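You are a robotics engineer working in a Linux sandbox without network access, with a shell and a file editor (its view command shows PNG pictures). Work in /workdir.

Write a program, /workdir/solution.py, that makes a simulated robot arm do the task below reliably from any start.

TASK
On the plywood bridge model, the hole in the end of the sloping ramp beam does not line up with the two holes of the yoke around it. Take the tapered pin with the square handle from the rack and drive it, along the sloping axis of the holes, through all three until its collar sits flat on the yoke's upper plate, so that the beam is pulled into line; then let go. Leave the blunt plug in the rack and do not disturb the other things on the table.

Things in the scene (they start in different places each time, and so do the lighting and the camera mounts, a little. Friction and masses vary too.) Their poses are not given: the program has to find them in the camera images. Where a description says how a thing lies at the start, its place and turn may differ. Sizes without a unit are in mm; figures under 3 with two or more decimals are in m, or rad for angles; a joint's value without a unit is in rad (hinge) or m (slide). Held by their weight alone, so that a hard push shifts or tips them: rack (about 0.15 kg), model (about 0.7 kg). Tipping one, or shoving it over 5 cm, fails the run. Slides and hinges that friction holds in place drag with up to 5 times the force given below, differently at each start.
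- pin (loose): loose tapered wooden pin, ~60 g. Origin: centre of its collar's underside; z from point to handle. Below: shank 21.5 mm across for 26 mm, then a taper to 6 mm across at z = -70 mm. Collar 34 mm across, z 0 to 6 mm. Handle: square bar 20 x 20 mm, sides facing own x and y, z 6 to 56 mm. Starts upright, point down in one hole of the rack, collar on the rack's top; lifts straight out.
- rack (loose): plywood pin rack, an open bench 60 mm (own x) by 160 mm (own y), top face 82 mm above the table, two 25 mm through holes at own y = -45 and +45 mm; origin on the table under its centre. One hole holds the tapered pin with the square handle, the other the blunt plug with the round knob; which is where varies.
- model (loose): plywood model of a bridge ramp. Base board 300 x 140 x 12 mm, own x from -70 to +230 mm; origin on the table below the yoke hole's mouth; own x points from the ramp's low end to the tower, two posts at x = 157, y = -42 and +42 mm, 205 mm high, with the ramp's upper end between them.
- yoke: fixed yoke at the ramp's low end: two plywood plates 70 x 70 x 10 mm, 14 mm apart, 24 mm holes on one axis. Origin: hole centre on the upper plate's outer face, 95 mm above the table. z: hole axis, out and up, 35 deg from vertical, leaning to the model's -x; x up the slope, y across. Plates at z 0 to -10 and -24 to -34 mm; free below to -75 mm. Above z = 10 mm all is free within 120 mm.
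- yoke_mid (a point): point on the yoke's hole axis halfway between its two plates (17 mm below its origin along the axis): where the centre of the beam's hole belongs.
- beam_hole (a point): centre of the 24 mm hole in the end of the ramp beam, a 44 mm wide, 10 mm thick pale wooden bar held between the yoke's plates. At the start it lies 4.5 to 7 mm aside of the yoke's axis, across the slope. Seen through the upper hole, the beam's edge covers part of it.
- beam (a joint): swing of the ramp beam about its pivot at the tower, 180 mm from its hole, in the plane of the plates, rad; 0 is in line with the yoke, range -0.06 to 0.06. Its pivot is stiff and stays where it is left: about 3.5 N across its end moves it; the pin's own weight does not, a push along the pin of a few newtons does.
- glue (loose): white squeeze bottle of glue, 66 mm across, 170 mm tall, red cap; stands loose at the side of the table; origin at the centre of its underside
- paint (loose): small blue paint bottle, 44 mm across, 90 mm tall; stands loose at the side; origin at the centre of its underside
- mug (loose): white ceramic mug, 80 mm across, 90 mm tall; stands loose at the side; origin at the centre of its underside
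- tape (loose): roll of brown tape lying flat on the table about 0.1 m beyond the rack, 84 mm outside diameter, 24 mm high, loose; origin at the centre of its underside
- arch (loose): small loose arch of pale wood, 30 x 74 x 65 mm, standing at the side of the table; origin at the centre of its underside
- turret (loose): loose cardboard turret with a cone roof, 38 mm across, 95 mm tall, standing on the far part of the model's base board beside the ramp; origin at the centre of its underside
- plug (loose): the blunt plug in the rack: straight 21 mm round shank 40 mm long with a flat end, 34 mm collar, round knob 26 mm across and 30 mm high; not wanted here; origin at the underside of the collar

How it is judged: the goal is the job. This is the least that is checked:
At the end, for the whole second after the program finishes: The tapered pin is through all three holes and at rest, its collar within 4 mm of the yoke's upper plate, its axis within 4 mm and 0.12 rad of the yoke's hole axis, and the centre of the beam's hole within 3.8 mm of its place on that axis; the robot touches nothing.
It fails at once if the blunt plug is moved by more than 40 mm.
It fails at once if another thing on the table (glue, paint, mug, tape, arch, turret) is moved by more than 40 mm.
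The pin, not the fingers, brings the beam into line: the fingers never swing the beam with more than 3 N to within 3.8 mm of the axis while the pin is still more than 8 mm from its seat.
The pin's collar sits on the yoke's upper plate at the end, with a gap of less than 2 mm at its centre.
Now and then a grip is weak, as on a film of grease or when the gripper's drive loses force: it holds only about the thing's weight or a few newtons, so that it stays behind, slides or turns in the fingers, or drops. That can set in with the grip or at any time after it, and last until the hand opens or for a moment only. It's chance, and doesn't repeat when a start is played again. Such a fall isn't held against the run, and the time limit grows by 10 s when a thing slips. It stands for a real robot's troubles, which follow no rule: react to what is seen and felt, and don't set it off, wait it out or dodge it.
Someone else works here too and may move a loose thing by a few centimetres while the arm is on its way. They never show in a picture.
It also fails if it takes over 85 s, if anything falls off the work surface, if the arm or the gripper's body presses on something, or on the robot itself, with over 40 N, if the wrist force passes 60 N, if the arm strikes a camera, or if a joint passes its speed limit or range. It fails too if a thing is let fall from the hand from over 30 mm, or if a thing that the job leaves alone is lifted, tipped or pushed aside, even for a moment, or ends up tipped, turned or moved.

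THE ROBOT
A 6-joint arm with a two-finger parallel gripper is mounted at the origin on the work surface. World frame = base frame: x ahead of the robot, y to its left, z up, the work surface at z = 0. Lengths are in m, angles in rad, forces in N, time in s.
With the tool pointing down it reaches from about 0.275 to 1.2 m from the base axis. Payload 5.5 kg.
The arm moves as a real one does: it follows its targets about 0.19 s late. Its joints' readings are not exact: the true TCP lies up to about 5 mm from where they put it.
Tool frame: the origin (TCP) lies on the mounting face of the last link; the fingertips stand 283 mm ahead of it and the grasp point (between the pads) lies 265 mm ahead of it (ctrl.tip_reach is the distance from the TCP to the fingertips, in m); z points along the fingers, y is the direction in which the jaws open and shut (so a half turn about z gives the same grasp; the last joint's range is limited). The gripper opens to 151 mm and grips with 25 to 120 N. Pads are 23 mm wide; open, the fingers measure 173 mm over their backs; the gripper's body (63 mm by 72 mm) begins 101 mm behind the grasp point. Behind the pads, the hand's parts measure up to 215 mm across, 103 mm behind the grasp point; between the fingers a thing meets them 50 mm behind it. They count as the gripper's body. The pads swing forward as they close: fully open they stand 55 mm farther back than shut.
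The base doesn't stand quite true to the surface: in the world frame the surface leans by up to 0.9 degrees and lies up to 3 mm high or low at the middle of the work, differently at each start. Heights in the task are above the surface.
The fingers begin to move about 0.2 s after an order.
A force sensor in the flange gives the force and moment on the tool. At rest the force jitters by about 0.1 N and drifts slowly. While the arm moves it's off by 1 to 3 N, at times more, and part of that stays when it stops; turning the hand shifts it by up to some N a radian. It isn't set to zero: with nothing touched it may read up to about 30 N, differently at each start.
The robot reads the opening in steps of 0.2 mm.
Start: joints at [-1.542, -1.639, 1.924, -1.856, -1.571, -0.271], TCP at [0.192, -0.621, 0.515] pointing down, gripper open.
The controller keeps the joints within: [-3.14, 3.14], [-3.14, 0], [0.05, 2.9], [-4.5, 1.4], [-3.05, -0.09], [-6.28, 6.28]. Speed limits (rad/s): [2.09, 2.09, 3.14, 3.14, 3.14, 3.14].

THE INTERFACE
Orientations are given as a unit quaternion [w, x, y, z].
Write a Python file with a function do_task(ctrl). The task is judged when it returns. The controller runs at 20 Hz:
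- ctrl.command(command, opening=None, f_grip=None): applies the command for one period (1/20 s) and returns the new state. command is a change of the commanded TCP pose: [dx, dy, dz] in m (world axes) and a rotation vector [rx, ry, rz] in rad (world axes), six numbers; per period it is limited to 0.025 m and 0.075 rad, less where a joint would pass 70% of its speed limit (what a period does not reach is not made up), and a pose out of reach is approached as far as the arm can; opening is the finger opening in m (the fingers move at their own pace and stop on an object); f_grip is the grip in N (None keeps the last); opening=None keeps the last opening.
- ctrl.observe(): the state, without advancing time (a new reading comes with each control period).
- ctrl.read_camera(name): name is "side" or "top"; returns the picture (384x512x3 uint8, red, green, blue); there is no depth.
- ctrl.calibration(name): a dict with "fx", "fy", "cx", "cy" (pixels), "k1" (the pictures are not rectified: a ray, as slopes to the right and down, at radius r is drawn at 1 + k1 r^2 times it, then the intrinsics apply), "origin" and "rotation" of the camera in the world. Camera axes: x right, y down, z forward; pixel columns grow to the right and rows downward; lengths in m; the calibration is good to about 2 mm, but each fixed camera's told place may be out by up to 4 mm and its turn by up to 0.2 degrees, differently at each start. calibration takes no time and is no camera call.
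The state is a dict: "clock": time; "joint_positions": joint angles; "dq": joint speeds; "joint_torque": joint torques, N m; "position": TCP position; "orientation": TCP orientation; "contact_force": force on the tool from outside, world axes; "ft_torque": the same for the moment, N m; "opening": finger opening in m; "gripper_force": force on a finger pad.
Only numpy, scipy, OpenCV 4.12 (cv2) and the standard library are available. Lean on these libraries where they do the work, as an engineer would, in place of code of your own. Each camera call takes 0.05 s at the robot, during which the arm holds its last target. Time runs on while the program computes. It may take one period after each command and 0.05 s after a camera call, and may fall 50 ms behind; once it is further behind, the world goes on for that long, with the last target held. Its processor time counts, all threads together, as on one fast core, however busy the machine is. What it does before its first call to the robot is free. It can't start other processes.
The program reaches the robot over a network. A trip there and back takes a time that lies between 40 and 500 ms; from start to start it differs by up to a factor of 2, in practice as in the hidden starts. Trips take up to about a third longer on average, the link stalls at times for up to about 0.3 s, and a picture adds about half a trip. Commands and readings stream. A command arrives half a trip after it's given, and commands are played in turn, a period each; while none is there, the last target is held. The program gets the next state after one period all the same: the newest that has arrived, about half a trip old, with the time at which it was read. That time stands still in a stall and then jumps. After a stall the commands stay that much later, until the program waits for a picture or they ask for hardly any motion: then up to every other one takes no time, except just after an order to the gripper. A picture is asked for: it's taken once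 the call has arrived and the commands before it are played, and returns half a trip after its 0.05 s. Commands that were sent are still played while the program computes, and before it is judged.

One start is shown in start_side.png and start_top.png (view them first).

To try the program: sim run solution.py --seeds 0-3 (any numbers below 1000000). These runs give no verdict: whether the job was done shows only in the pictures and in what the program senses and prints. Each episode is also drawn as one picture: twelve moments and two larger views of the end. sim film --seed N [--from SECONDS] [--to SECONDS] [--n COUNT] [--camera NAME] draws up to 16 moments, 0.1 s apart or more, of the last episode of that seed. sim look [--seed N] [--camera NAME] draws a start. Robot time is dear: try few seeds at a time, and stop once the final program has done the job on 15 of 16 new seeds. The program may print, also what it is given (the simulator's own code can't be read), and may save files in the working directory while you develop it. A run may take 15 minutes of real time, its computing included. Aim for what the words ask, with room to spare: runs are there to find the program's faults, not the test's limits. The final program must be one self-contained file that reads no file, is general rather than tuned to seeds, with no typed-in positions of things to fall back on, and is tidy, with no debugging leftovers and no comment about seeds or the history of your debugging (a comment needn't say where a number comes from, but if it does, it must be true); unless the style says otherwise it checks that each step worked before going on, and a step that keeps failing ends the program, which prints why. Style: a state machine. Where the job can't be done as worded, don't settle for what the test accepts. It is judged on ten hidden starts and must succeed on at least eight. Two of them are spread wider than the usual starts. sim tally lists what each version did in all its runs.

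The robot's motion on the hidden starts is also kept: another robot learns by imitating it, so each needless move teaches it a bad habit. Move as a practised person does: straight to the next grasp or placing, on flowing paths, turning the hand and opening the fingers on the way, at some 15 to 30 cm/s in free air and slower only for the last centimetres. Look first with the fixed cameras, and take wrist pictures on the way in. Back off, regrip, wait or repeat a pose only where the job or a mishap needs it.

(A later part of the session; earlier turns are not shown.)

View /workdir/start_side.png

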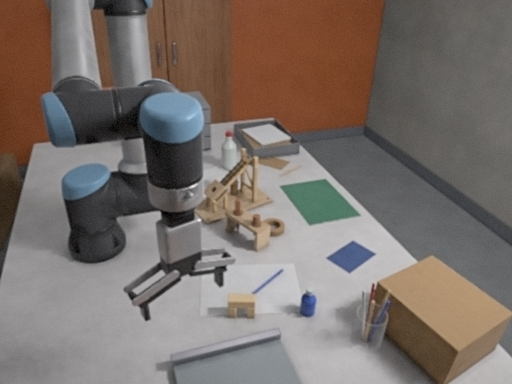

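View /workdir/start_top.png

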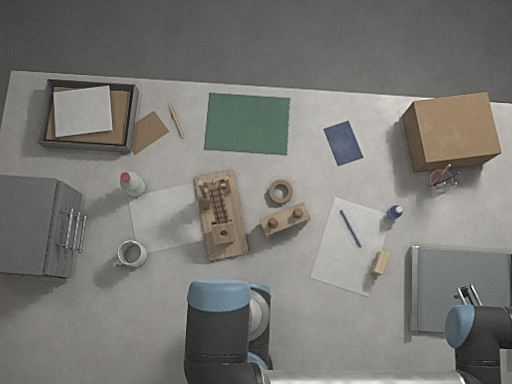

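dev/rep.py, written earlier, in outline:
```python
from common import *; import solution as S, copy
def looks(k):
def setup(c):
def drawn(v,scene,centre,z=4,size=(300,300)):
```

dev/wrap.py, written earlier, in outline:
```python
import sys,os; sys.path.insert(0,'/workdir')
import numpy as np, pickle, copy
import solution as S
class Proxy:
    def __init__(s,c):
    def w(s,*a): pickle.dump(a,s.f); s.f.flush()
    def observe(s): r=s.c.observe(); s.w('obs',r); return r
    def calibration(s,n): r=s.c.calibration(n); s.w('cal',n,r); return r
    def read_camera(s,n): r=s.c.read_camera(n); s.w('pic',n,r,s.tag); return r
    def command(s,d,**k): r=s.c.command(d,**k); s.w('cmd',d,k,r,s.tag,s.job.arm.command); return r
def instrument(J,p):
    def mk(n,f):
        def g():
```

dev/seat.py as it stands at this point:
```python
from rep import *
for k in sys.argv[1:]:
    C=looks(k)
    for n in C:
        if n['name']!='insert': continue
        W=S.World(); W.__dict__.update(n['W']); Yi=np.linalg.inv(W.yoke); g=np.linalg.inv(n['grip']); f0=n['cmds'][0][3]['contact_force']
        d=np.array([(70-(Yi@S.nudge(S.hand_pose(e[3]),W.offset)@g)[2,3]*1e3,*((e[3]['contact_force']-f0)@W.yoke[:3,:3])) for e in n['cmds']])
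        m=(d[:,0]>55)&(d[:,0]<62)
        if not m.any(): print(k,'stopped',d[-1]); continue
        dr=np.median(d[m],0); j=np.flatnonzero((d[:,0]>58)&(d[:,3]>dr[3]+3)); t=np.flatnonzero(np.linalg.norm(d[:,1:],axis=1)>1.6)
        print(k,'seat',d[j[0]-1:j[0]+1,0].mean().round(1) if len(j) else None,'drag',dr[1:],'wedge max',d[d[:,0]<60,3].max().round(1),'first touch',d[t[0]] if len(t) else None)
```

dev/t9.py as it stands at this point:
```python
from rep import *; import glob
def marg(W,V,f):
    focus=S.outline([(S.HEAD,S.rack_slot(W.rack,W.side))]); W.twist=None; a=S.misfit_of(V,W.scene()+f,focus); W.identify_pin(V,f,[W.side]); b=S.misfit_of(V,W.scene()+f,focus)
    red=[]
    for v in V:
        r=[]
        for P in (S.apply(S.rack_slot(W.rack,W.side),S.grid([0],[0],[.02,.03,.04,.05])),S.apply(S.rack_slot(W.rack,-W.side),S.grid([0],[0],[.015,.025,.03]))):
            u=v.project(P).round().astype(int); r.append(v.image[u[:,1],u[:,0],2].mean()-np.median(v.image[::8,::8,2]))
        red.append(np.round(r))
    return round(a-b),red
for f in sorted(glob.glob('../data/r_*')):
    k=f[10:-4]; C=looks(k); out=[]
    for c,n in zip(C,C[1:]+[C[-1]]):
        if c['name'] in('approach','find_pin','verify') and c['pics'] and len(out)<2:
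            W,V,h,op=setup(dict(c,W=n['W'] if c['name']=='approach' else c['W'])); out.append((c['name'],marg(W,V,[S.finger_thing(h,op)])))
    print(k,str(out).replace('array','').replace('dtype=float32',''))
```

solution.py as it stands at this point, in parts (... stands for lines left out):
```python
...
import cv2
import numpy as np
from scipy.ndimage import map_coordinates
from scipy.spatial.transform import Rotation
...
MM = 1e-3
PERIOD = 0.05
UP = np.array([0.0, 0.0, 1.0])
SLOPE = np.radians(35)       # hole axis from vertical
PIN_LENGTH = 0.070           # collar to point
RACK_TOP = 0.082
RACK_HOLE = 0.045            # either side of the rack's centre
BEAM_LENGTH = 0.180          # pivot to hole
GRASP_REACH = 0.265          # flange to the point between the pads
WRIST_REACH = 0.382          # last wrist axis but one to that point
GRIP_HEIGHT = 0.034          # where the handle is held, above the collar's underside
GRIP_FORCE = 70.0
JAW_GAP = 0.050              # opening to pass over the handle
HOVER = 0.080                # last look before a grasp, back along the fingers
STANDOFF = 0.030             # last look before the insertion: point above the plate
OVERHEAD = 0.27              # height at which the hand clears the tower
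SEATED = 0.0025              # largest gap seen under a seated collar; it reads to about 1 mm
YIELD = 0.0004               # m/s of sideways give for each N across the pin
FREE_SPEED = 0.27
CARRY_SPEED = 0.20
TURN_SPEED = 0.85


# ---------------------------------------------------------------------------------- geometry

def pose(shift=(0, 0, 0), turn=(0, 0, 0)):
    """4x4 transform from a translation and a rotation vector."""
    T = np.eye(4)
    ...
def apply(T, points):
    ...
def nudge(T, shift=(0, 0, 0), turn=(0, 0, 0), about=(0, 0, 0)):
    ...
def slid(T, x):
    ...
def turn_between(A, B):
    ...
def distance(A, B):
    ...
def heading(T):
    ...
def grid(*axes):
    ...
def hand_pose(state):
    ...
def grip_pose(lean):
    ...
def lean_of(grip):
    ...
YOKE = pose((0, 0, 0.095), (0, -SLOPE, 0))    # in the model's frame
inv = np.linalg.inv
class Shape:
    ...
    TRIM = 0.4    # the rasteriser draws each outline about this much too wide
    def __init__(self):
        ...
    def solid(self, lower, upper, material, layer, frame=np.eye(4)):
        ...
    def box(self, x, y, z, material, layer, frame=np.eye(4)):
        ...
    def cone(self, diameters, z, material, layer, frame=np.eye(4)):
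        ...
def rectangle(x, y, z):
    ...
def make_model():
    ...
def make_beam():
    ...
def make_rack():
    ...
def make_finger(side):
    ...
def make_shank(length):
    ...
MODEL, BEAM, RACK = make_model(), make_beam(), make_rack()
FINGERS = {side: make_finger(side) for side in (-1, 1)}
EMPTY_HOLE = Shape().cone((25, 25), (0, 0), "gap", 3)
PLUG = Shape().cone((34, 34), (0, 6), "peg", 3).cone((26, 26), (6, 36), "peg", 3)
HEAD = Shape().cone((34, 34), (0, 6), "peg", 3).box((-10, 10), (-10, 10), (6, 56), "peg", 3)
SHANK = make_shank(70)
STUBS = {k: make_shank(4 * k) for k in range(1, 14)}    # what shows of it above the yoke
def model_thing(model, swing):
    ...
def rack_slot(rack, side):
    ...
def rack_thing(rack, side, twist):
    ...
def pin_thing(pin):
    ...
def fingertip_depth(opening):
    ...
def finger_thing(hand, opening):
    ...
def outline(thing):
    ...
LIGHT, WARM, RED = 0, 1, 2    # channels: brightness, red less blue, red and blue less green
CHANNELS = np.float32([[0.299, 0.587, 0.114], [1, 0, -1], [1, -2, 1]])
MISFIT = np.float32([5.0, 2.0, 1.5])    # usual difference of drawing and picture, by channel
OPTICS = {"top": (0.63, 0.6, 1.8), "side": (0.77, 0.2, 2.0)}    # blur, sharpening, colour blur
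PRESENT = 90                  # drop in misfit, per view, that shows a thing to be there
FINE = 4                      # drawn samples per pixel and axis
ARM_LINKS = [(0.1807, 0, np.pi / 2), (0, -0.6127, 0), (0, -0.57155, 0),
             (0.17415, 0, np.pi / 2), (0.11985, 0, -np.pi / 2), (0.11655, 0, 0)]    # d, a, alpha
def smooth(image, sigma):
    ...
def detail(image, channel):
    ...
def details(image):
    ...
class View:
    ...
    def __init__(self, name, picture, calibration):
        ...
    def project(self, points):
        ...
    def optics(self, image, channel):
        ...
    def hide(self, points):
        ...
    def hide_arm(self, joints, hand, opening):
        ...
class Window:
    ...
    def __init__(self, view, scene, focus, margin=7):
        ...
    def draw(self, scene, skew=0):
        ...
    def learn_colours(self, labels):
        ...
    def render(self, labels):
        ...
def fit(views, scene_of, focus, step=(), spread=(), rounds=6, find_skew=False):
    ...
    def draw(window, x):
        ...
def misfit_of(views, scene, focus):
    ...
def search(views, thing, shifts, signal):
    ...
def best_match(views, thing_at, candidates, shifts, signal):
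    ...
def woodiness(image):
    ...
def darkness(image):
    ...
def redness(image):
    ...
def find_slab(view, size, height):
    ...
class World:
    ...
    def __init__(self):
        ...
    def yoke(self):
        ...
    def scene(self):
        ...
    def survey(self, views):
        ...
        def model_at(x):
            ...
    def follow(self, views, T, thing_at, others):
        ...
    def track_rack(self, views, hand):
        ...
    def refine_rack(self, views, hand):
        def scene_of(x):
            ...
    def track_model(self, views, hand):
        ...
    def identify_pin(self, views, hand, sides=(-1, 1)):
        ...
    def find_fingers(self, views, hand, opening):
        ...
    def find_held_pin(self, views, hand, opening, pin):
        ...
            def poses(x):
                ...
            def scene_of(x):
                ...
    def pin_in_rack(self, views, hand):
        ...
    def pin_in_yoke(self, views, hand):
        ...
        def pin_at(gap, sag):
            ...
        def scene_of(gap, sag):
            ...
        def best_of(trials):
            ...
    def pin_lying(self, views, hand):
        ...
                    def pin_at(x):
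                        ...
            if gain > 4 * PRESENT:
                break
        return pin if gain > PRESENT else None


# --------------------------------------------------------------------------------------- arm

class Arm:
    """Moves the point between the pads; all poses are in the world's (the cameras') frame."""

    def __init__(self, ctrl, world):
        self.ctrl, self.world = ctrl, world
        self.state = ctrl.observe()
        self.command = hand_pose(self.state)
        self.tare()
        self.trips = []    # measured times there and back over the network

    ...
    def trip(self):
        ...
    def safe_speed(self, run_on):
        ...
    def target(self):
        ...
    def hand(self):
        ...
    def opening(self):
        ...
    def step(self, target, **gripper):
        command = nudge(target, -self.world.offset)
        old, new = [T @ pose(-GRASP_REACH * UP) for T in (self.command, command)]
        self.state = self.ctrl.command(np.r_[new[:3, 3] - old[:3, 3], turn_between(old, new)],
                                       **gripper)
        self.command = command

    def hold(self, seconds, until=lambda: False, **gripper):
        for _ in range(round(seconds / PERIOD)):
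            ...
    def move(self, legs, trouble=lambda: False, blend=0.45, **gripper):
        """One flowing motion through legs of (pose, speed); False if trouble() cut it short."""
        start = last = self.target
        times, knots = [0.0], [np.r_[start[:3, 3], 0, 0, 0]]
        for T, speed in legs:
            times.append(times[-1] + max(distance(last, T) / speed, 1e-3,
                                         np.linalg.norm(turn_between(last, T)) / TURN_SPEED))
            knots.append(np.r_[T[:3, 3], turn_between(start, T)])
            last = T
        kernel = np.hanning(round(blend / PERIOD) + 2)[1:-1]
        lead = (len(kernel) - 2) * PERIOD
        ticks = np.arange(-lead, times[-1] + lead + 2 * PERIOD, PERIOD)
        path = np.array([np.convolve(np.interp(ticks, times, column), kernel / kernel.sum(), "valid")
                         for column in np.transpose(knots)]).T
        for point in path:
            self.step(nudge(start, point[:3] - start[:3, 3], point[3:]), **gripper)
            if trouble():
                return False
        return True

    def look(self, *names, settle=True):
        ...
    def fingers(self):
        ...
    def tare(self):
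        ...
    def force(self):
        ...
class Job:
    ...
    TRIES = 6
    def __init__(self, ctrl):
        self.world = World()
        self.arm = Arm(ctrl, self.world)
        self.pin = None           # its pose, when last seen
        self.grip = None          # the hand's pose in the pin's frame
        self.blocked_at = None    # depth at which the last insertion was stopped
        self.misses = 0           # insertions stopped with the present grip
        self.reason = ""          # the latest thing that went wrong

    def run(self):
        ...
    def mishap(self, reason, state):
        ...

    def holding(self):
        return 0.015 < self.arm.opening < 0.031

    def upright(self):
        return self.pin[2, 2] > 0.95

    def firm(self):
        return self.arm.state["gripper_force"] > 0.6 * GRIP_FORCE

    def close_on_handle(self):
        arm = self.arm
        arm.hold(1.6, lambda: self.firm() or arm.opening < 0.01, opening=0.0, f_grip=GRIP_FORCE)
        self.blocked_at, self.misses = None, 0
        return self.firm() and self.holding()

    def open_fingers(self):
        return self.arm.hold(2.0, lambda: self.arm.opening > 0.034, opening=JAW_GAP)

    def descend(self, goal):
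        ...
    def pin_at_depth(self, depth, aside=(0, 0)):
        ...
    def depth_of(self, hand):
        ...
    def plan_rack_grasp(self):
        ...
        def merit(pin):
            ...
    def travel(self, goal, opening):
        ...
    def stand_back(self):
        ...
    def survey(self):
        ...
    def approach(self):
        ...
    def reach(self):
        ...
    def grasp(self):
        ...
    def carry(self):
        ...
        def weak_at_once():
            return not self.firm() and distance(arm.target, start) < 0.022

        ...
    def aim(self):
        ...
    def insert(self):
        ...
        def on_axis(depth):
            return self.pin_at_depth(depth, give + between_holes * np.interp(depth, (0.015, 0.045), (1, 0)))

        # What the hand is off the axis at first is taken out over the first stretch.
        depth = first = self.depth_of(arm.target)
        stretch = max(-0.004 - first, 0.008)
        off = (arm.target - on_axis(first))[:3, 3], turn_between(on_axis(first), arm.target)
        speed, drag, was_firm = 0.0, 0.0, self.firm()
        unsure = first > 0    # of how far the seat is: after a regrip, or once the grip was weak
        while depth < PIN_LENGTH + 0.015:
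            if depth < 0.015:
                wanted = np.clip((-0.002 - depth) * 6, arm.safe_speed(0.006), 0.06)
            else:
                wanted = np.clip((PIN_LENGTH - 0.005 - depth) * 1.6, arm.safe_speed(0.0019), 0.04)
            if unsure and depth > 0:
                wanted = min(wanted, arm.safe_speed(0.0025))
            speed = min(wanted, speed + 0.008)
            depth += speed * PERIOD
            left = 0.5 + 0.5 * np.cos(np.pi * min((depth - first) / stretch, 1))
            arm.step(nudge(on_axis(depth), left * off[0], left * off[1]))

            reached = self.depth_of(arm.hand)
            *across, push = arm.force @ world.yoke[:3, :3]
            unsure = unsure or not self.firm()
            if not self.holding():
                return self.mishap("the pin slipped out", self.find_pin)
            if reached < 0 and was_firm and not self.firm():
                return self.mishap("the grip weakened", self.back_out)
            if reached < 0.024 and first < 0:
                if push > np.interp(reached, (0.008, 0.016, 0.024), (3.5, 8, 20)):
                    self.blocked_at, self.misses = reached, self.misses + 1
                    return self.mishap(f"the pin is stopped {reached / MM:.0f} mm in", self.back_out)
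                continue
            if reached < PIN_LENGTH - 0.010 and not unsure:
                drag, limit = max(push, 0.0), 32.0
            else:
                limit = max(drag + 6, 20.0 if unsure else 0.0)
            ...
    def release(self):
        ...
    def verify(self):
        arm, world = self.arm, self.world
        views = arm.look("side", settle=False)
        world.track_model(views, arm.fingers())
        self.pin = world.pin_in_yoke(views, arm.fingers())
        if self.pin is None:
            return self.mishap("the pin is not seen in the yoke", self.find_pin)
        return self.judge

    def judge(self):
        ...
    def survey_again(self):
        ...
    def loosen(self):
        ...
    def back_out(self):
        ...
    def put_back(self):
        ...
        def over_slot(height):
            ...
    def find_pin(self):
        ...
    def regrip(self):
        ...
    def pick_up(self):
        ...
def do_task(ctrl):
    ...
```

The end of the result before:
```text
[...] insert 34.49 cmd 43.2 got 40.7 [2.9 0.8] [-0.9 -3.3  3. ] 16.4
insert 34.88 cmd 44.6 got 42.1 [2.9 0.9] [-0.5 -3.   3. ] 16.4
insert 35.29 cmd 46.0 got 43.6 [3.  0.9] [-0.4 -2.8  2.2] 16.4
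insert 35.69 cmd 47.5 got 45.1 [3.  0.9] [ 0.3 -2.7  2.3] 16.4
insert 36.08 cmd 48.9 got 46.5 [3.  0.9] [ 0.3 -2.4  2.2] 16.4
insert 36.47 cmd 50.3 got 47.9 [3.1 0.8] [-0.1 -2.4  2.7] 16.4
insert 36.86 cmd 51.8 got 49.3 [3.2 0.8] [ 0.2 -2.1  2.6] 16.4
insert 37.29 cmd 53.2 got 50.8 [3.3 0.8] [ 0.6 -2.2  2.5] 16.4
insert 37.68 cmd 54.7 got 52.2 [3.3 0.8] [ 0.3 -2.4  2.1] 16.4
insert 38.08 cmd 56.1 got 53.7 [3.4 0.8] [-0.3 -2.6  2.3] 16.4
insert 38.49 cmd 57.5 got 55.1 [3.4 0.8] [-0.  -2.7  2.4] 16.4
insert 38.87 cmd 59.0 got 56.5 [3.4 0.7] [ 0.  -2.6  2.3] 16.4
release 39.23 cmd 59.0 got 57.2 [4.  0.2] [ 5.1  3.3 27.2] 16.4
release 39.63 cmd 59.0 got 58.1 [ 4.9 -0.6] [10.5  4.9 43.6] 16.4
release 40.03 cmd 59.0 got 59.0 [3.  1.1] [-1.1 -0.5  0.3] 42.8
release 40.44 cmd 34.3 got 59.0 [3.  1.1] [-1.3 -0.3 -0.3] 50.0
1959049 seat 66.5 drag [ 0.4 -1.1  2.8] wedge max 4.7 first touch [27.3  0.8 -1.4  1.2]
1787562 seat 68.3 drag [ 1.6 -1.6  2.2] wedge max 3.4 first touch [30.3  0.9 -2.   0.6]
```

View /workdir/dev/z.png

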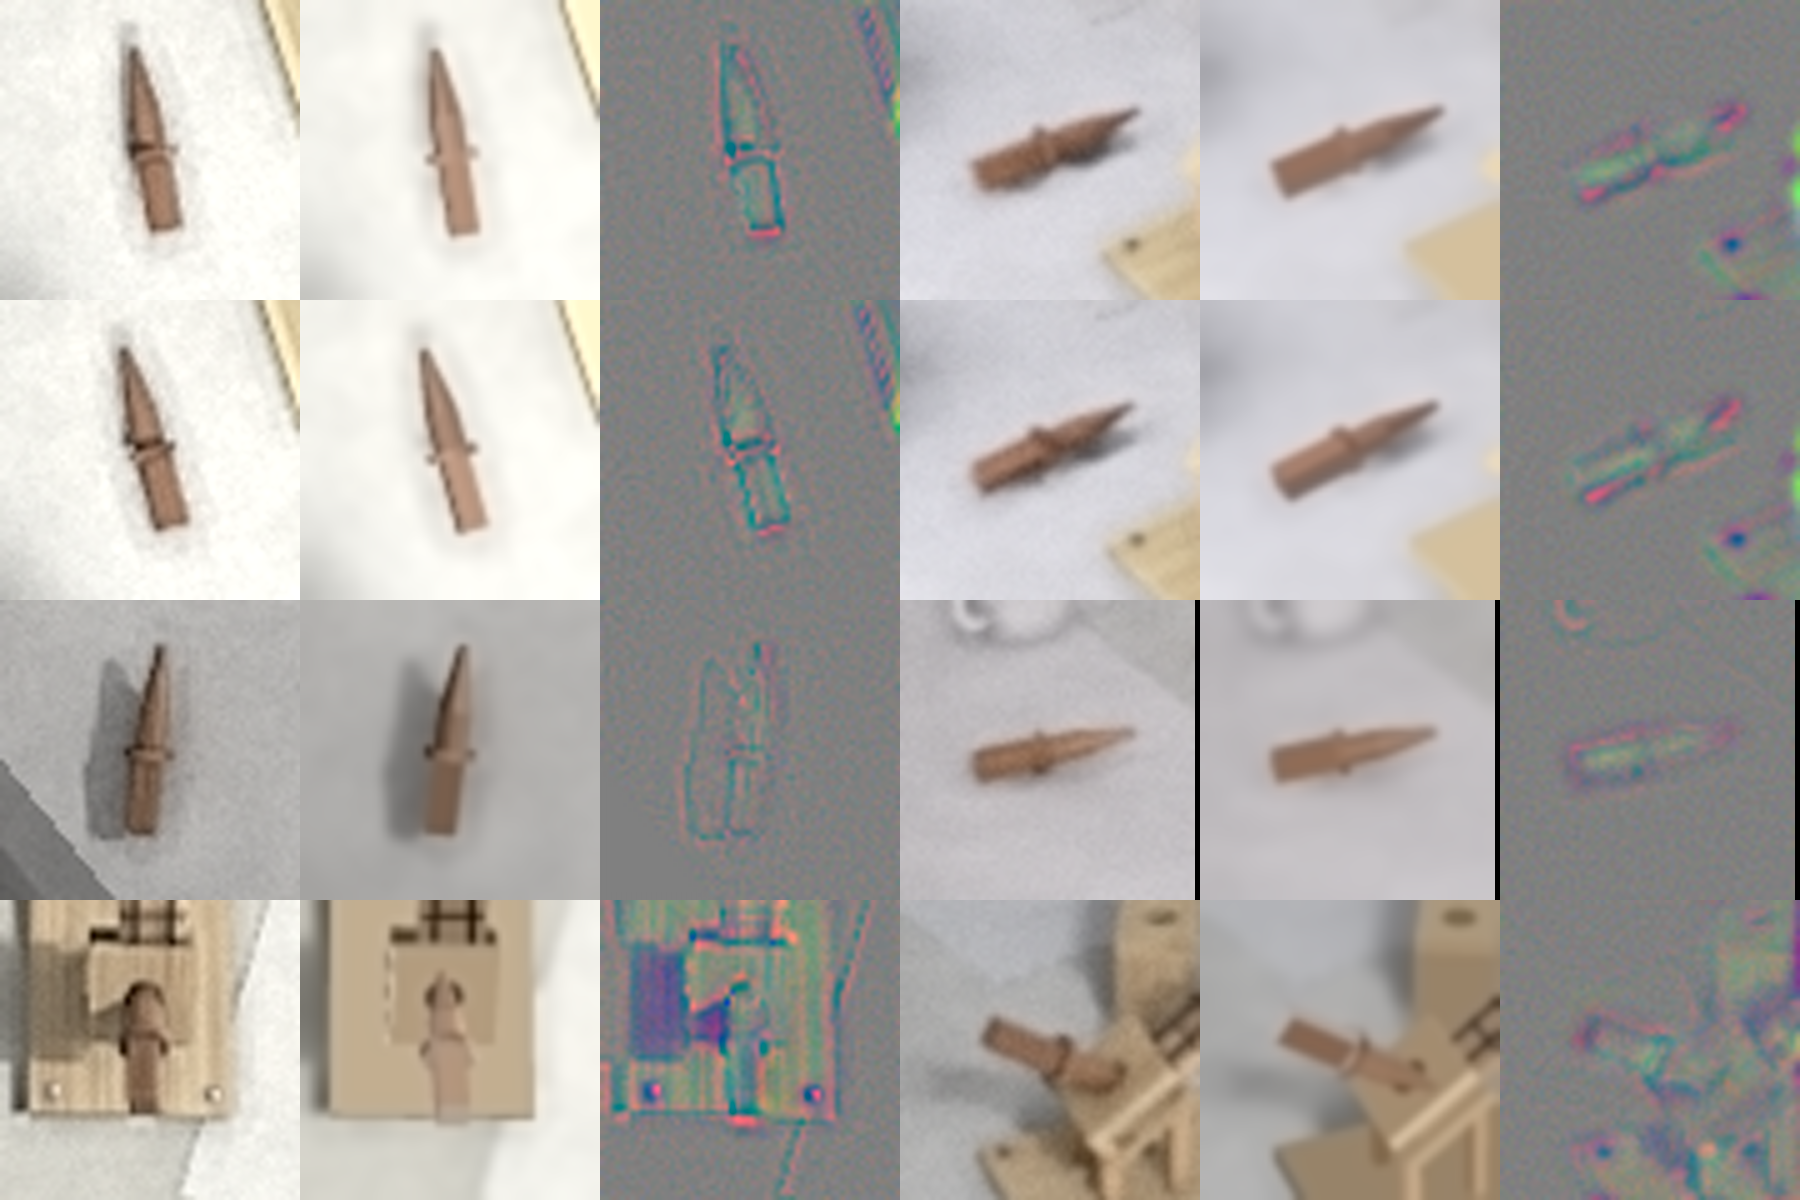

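```bash
cd /workdir; python3 - <<'E'
s=open('solution.py').read()
def rep(a,b,n=1):
    global s
    assert s.count(a)>=1,a
    s=s.replace(a,b)
rep("return 0.015 < self.arm.opening < 0.031","return 0.012 < self.arm.opening < 0.031")
rep('''    def firm(self):
        return self.arm.state["gripper_force"] > 0.6 * GRIP_FORCE
''','''    def firm(self):
        return self.arm.slack == 0

    def weak(self):
        """Not firm for longer than a handle takes to settle between the pads."""
        return self.arm.slack > 2
''')
rep('''        self.command = command

''','''        self.command = command
        self.slack = 0 if self.state["gripper_force"] > 0.6 * GRIP_FORCE else self.slack + 1

''')
rep("        self.trips = []","        self.slack = 1     # periods since the pads last pressed firmly\n        self.trips = []")
rep("return not self.firm() and distance(arm.target, start) < 0.022","return self.weak() and distance(arm.target, start) < 0.024")
rep("if reached < 0 and was_firm and not self.firm():","if reached < 0 and was_firm and self.weak():")
rep("limit = max(drag + 6, 20.0 if unsure else 0.0)","limit = max(drag + 6, 12.0 + 5 * self.regrips if unsure else 0.0)")
rep("arm.safe_speed(0.0025))","arm.safe_speed(0.0024))")
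rep("        self.reason = \"\"","        self.regrips = 0          # pushes that ended short of the seat\n        self.reason = \"\"")
rep('''        self.pin = world.pin_in_yoke(views, arm.fingers())
''','''        self.pin = world.pin_in_yoke(views, arm.fingers())
''')
rep('''        if self.pin is None:
            return self.mishap("the pin is not seen in the yoke", self.find_pin)
        return self.judge''','''        if self.pin is None:
            return self.mishap("the pin is not seen in the yoke", self.find_pin)
        self.regrips += 1
        return self.judge''')
rep("self.regrips += 1","self.pushes += 1"); rep("self.regrips = 0          # pushes that ended short of the seat","self.pushes = 0           # finished so far; each further one is firmer"); rep("5 * self.regrips","5 * self.pushes")
rep('''            times.append(times[-1] + max(distance(last, T) / speed, 1e-3,
''','''            times.append(times[-1] + max(distance(last, T) / speed, 1e-3,
                                         abs(base_angle(T) - base_angle(last)) / BASE_SPEED,
''')
rep("TURN_SPEED = 0.85","TURN_SPEED = 0.85\nBASE_SPEED = 0.65")
rep("class Arm:",'''def base_angle(hand):
    """The first joint's angle for this pose of the hand."""
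    x, y, _ = apply(hand, -WRIST_REACH * UP)
    return np.arctan2(y, x) - np.arcsin(min(ARM_LINKS[3][0] / np.hypot(x, y), 1))


class Arm:''')
open('solution.py','w').write(s)
E
cd dev; cat > t10.py <<'E'
from rep import *; import glob,time
from multiprocessing import Pool
def one(f):
    k=f[10:-4]; C=looks(k); out=[]; rng=np.random.default_rng(int(k))
    for name in('approach','aim'):
        i=[c['name'] for c in C].index(name); c,n=C[i],C[i+1]
        if n['name']=='find_pin': continue
        for t in range(5):
            W,V,h,op=setup(dict(c,W=n['W'])); a=rng.uniform(0,6.3); r=rng.uniform(.015,.055); d=(r*np.cos(a),r*np.sin(a),rng.uniform(-.3,.3)); t0=time.time()
            fg=[S.finger_thing(h,op)+(S.pin_thing(n['pin']) if name=='aim' else [])]
            if name=='approach' and t<3: T=W.rack; W.rack=S.slid(T,d); W.track_rack(V,fg); e=(S.rack_slot(W.rack,W.side)-S.rack_slot(T,W.side))[:3,3]; w='rack'; an=S.heading(W.rack)-S.heading(T)
            else: T=W.yoke; W.model=S.slid(W.model,d); W.track_model(V,fg); e=(W.yoke-T)[:3,3]; w='model@'+name; an=S.heading(W.yoke)-S.heading(T)
            out.append((k,w,e*1e3,np.degrees(an),np.array(d)*[1e3,1e3,57],time.time()-t0))
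    return out
with Pool(4) as p: R=sum(p.map(one,sorted(glob.glob('../data/r_*'))),[])
for w in('rack','model@approach','model@aim'):
    r=[x for x in R if x[1]==w]; e=np.array([np.linalg.norm(x[2]) for x in r]); print(w,len(r),np.percentile(e,[50,80,95,100]),'t',np.mean([x[5] for x in r]))
    for x in r:
        if np.linalg.norm(x[2])>3 or abs(x[3])>2.5: print('   ',x[0],x[2],round(x[3],1),x[4])
E
OMP_NUM_THREADS=1 OPENBLAS_NUM_THREADS=1 python3 t10.py
```

```text
rack 57 [0.1 0.3 0.7 1.2] t 0.40572688035797655
model@approach 38 [0.4 0.6 0.8 1. ] t 0.7656962997034976
model@aim 90 [0.7 1.1 2.2 3. ] t 0.5241731670167711
    2297039 [ 0.6  2.9 -0.7] -1.4 [-19.8   6.4   0.1]
```

```bash
cd /workdir; cat > dev/inj2.py <<'E'
import sys; sys.path.insert(0,'/workdir/dev')
from wrap import *
def do_task(ctrl):
    p=Proxy(ctrl); J=S.Job(p); aim=J.aim; n=[0]
    def aim2():
        n[0]+=1
        if n[0]==1:
            s=J.arm.hand[:3,3]-ctrl.calibration('side')['origin']; s/=s[1]
            if p.k=='1901648': J.world.offset=J.world.offset+s*.010; print('inject +')
            elif p.k=='2139966': J.world.offset=J.world.offset-s*.008; print('inject -')
            else: J.misses=3; print('inject put_back')
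        return aim()
    J.aim=aim2; instrument(J,p); J.run()
E
sim run dev/inj2.py --seeds 4,8,10 | tee dev/last.log | grep -v drawn; cd dev; python3 seat.py $(grep -oP '(?<=id )\d+' last.log)
```

```text
seed 4: ran (60.01 s, 3.82 s of it while the program computed)
  peaks (forces smoothed over 0.04 s; joint_speed as a share of its limit): {'wrist_N': 22.34, 'joint_speed': 0.22}
  printed:
    id 1901648
      0.0 survey yoke [533.2 190.4  95. ] sw 0.032 rack [ 605.6 -108.3    3.6] side 1 tw -8 off [0. 0. 0.] trip 0.33
      1.0 approach yoke [532.9 190.3  95.8] sw 0.032 rack [ 605.6 -108.4    4.1] side 1 tw -9 off [-3.4 -2.7 -2.7] trip 0.34
      7.2 reach 
      8.8 grasp open 17.7 gf 69
      9.7 carry open 17.7 gf 69
    inject +
     12.9 aim yoke [532.4 190.1  96. ] sw 0.032 rack [ 605.6 -108.4    4.1] side 1 tw None off [-0.8  7.7 -7.6] trip 0.34 grip [-1.1 -0.  36.8] 34.6
    16.0 s: the pin is stopped 5 mm in
     13.9 insert open 17.7 gf 70
     16.0 back_out 
     16.6 aim yoke [539.1 190.7  95.7] sw 0.032 rack [ 605.6 -108.4    4.1] side 1 tw None off [-0.7  8.2 -7.7] trip 0.34 grip [-1.1 -0.  38.5] 34.7
    20.4 s: the pin is stopped 6 mm in
     17.7 insert open 17.7 gf 70
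     20.4 back_out 
     21.1 aim yoke [544.5 189.   95.8] sw 0.032 rack [ 605.6 -108.4    4.1] side 1 tw None off [-0.4  7.6 -7.8] trip 0.34 grip [-1.3 -0.  38.5] 34.8
    25.0 s: the pin is stopped 7 mm in
     22.1 insert open 17.7 gf 70
     25.0 back_out 
    26.6 s: the pin sits badly in the fingers
     25.7 aim yoke [550.5 189.   95.2] sw 0.032 rack [ 605.6 -108.4    4.1] side 1 tw None off [-0.4  7.9 -7.8] trip 0.34 grip [-1.5 -0.  39.3] 34.4
    32.9 s: the pin does not enter the rack
     26.6 put_back 
     32.9 put_back 
     39.4 approach yoke [550.2 187.6  95.7] sw 0.032 rack [ 601.3 -120.6    4. ] side 1 tw 26 off [-3.7 -2.7 -2.8] trip 0.34
     41.7 reach 
     44.2 grasp open 20.8 gf 59
     44.9 carry open 20.2 gf 69
     48.2 aim yoke [550.1 188.   95.6] sw 0.032 rack [ 601.3 -120.6    4. ] side 1 tw None off [-3.3 -2.8 -2.8] trip 0.34 grip [-0.9  0.  35.7] 33.4
     49.1 insert open 20.2 gf 71
     56.4 release 
     57.9 verify yoke [550.8 188.8  96. ] sw 0.032 rack [ 601.3 -120.6    4. ] side 1 tw None off [-3.3 -2.8 -2.8] trip 0.34
    The pin is seated.
     58.5 judge 
seed 8: ran (62.8 s, 3.42 s of it while the program computed)
  peaks (forces smoothed over 0.04 s; joint_speed as a share of its limit): {'wrist_N': 23.37, 'joint_speed': 0.22}
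  printed:
    id 2139966
      0.0 survey yoke [429.5 178.5  95. ] sw 0.032 rack [ 524.1 -190.5    1. ] side -1 tw -20 off [0. 0. 0.] trip 0.42
      1.2 approach yoke [429.8 178.4  95.1] sw 0.032 rack [ 523.8 -190.5    0.5] side -1 tw -18 off [ 0.5 -2.6 -1.6] trip 0.42
      6.9 reach 
      8.9 grasp open 17.9 gf 69
      9.8 carry open 17.7 gf 69
    inject -
     13.5 aim yoke [429.5 178.2  95.2] sw 0.032 rack [ 523.8 -190.5    0.5] side -1 tw None off [ -0.2 -10.7   2.7] trip 0.42 grip [-2.2  0.  33.1] 34.5
    17.5 s: the pin is stopped 7 mm in
     14.8 insert open 17.7 gf 70
     17.5 back_out 
     18.2 aim yoke [435.  180.8  95.2] sw 0.032 rack [ 523.8 -190.5    0.5] side -1 tw None off [ -0.1 -10.7   3.2] trip 0.42 grip [-2.   0.  33.6] 34.0
    22.6 s: the pin is stopped 7 mm in
     19.5 insert open 17.7 gf 70
     22.6 back_out 
     23.3 aim yoke [440.9 183.2  95.3] sw 0.032 rack [ 523.8 -190.5    0.5] side -1 tw None off [ -0.  -10.6   3.3] trip 0.42 grip [-1.9 -0.  34.4] 34.0
    27.8 s: the pin is stopped 8 mm in
     24.5 insert open 17.7 gf 70
     27.8 back_out 
    29.9 s: the pin sits badly in the fingers
     28.5 aim yoke [447.6 186.   95.4] sw 0.032 rack [ 523.8 -190.5    0.5] side -1 tw None off [ -0.2 -10.4   3.4] trip 0.42 grip [-1.8 -0.  34.3] 33.9
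     29.9 put_back 
     39.0 approach yoke [448.  187.   94.9] sw 0.032 rack [ 524.4 -184.6    1.2] side -1 tw -2 off [ 0.4 -2.3 -2.4] trip 0.41
     42.3 reach 
     44.6 grasp open 17.7 gf 70
     45.5 carry open 17.7 gf 70
     49.3 aim yoke [447.9 186.3  95.4] sw 0.032 rack [ 524.4 -184.6    1.2] side -1 tw None off [ 0.9 -1.9 -1.7] trip 0.41 grip [-1.3  0.  35.2] 34.4
     50.5 insert open 17.7 gf 71
     58.9 release 
     60.5 verify yoke [448.3 186.1  96.2] sw 0.032 rack [ 524.4 -184.6    1.2] side -1 tw None off [ 0.9 -1.9 -1.7] trip 0.41
    The pin is seated.
     61.2 judge 
seed 10: ran (40.12 s, 1.93 s of it while the program computed)
  peaks (forces smoothed over 0.04 s; joint_speed as a share of its limit): {'wrist_N': 23.78, 'joint_speed': 0.23}
  printed:
    id 2276563
      0.0 survey yoke [464.6 157.6  95. ] sw 0.032 rack [ 463.2 -164.2    2.1] side 1 tw 3 off [0. 0. 0.] trip 0.27
      0.8 approach yoke [464.6 157.4  96.6] sw 0.032 rack [ 462.7 -163.7    2.3] side 1 tw 3 off [-0.7 -0.7 -2.1] trip 0.28
      6.0 reach 
      8.2 grasp open 18.1 gf 60
      9.0 carry open 17.7 gf 70
    inject put_back
    12.9 s: the pin sits badly in the fingers
     12.1 aim yoke [464.6 158.3  97.2] sw 0.032 rack [ 462.7 -163.7    2.3] side 1 tw None off [-0.1 -0.5 -2.1] trip 0.28 grip [-0.8  0.  35.7] 34.3
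     12.9 put_back 
     20.3 approach yoke [464.6 157.5  98. ] sw 0.032 rack [ 462.4 -162.2    2.2] side 1 tw -7 off [-0.3 -0.8 -1.8] trip 0.28
     22.5 reach 
     24.5 grasp open 18.4 gf 68
     25.2 carry open 18.4 gf 69
     28.3 aim yoke [464.6 157.9  97.9] sw 0.032 rack [ 462.4 -162.2    2.2] side 1 tw None off [-0.2 -0.8 -1.6] trip 0.28 grip [-1.   0.  34.8] 34.6
     29.3 insert open 18.4 gf 70
     36.5 release 
     38.1 verify yoke [465.2 157.8  98.5] sw 0.032 rack [ 462.4 -162.2    2.2] side 1 tw None off [-0.2 -0.8 -1.6] trip 0.28
    The pin is seated.
     38.6 judge 
3 run
1901648 stopped [ 4.9  0.6 -0.7  7.1]
1901648 stopped [ 6.4  0.2 -0.5  7.5]
1901648 stopped [ 6.8 -0.1 -0.8  7.7]
1901648 seat 68.6 drag [ 3.7 -2.2  2.8] wedge max 4.6 first touch [32.4  0.7 -2.   1.1]
2139966 stopped [ 6.7 -0.3  0.2  5.7]
2139966 stopped [ 7.1  0.1 -0.5  5.4]
2139966 stopped [ 8.2 -0.3  0.   6.4]
2139966 seat 70.1 drag [1.3 0.9 3. ] wedge max 4.8 first touch [39.5  0.2 -1.6  0.2]
2276563 seat 69.5 drag [ 2.7 -0.9  2.5] wedge max 4.4 first touch [37.5  0.6 -1.5  0.5]
```

```bash
cd /workdir/dev; cat > t11.py <<'E'
exec(open('t7.py').read().split('def one')[0].replace('1902020]','1902020,2276563,1959049,1787562]'))
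def one(a):
    i,p=a; (W,V,hand,op),pin,seat,fx=D[i]; W=copy.deepcopy(W); S.MISFIT[:]=p['mf']
    others=[W.scene()[1],S.finger_thing(hand,op)+S.pin_thing(pin)]; Y=W.yoke
    near=S.apply(Y,S.grid(*p['near']))
    for r in range(p['n']):
        x,_=S.fit(V,lambda x:[S.model_thing(S.nudge(W.model,x),W.swing)]+others,near,[.001]*3,[p['sp']]*3,rounds=p['r']); W.model=S.nudge(W.model,x)
    d=(W.yoke-Y)[:3,3]@Y[:3,:3]*1e3
    return seat+d[2],d[2],d[0]
p=dict(near=([-0.04, 0.09], [-0.05, 0.05], [-0.05, 0]),sp=.001,r=4,n=1,mf=(5,2,1.5))
small=([-.035,.035],[-.035,.035],[-.01,0])
with Pool(4) as pool:
    for ch in [{},dict(n=4),dict(sp=.004,r=10),dict(near=small,sp=.004,r=10),dict(near=small,sp=.004,r=10,mf=(5,8,8)),dict(sp=.004,r=10,mf=(5,8,8)),dict(sp=.004,r=10,mf=(50,2,1.5))]:
        o=np.array(pool.map(one,[(i,dict(p,**ch)) for i in range(len(D))])); print(ch,'seat err %.2f sd %.2f min %.1f dz %.2f dx %.2f'%(o[:,0].mean(),o[:,0].std(),o[:,0].min(),o[:,1].mean(),o[:,2].mean())); print('    ',o[:,1])
print(np.array([d[2] for d in D]),np.mean([d[2] for d in D]),np.std([d[2] for d in D]))
E
OMP_NUM_THREADS=1 OPENBLAS_NUM_THREADS=1 python3 t11.py
```

```text
{} seat err -2.15 sd 1.56 min -4.7 dz 0.04 dx -0.04
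     [ 0.1  0.2  0.1  0.2  0.1 -0.2 -0.1  0.2  0.1  0.2  0.3  0.3 -0.2 -0.2  0.1 -0.2 -0.1  0.4 -0.3]
{'n': 4} seat err -1.87 sd 1.70 min -5.2 dz 0.32 dx 0.03
     [ 0.1  0.8  0.4  0.4  1.5 -0.6  0.1  0.5  1.4  0.8  0.7  0.6 -0.  -0.4  0.2 -0.8 -0.7  0.5  0.6]
{'sp': 0.004, 'r': 10} seat err -1.64 sd 2.21 min -5.5 dz 0.55 dx 0.24
     [-0.6 -0.5  0.6  0.9  2.9 -2.   0.8  0.8 -1.   0.3  1.2 -0.6  1.6  0.1  2.6  0.  -1.   0.5  3.7]
{'near': ([-0.035, 0.035], [-0.035, 0.035], [-0.01, 0]), 'sp': 0.004, 'r': 10} seat err -2.07 sd 1.94 min -5.2 dz 0.12 dx 0.49
     [-0.4 -0.2 -1.5  0.6 -1.6  4.   0.3  0.3  0.2  0.1  1.2  0.   0.3 -0.5  0.2 -0.8 -0.6  1.4 -0.8]
{'near': ([-0.035, 0.035], [-0.035, 0.035], [-0.01, 0]), 'sp': 0.004, 'r': 10, 'mf': (5, 8, 8)} seat err -1.69 sd 1.79 min -5.2 dz 0.50 dx 0.50
     [ 0.6  0.8  0.2 -0.3 -0.3  1.7  0.  -0.4  1.3  1.3  0.5  0.8  1.8  0.3  0.3 -0.8  1.2  0.8 -0.4]
{'sp': 0.004, 'r': 10, 'mf': (5, 8, 8)} seat err -1.42 sd 2.00 min -5.5 dz 0.77 dx 0.06
     [ 0.7 -1.7  2.1 -0.2 -0.5  0.8  0.1  1.   0.2  1.9  1.4 -0.5  2.9  0.9 -1.1  2.6 -0.4  1.5  3. ]
{'sp': 0.004, 'r': 10, 'mf': (50, 2, 1.5)} seat err -3.02 sd 1.99 min -6.0 dz -0.83 dx 0.14
     [ 0.3 -1.8  1.3 -1.4 -0.6 -3.  -0.3  0.2  1.4 -3.7 -1.1 -1.  -1.9 -1.9 -0.2 -1.6 -0.8  0.6 -0.3]
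[-1.4 -3.6 -2.4 -4.5  0.1 -0.8  0.7 -1.9 -2.6 -0.5 -2.9 -5.  -3.6 -1.  -2.1 -4.4 -0.5 -3.5 -1.7] -2.1905294678204346 1.6019717644648732
```

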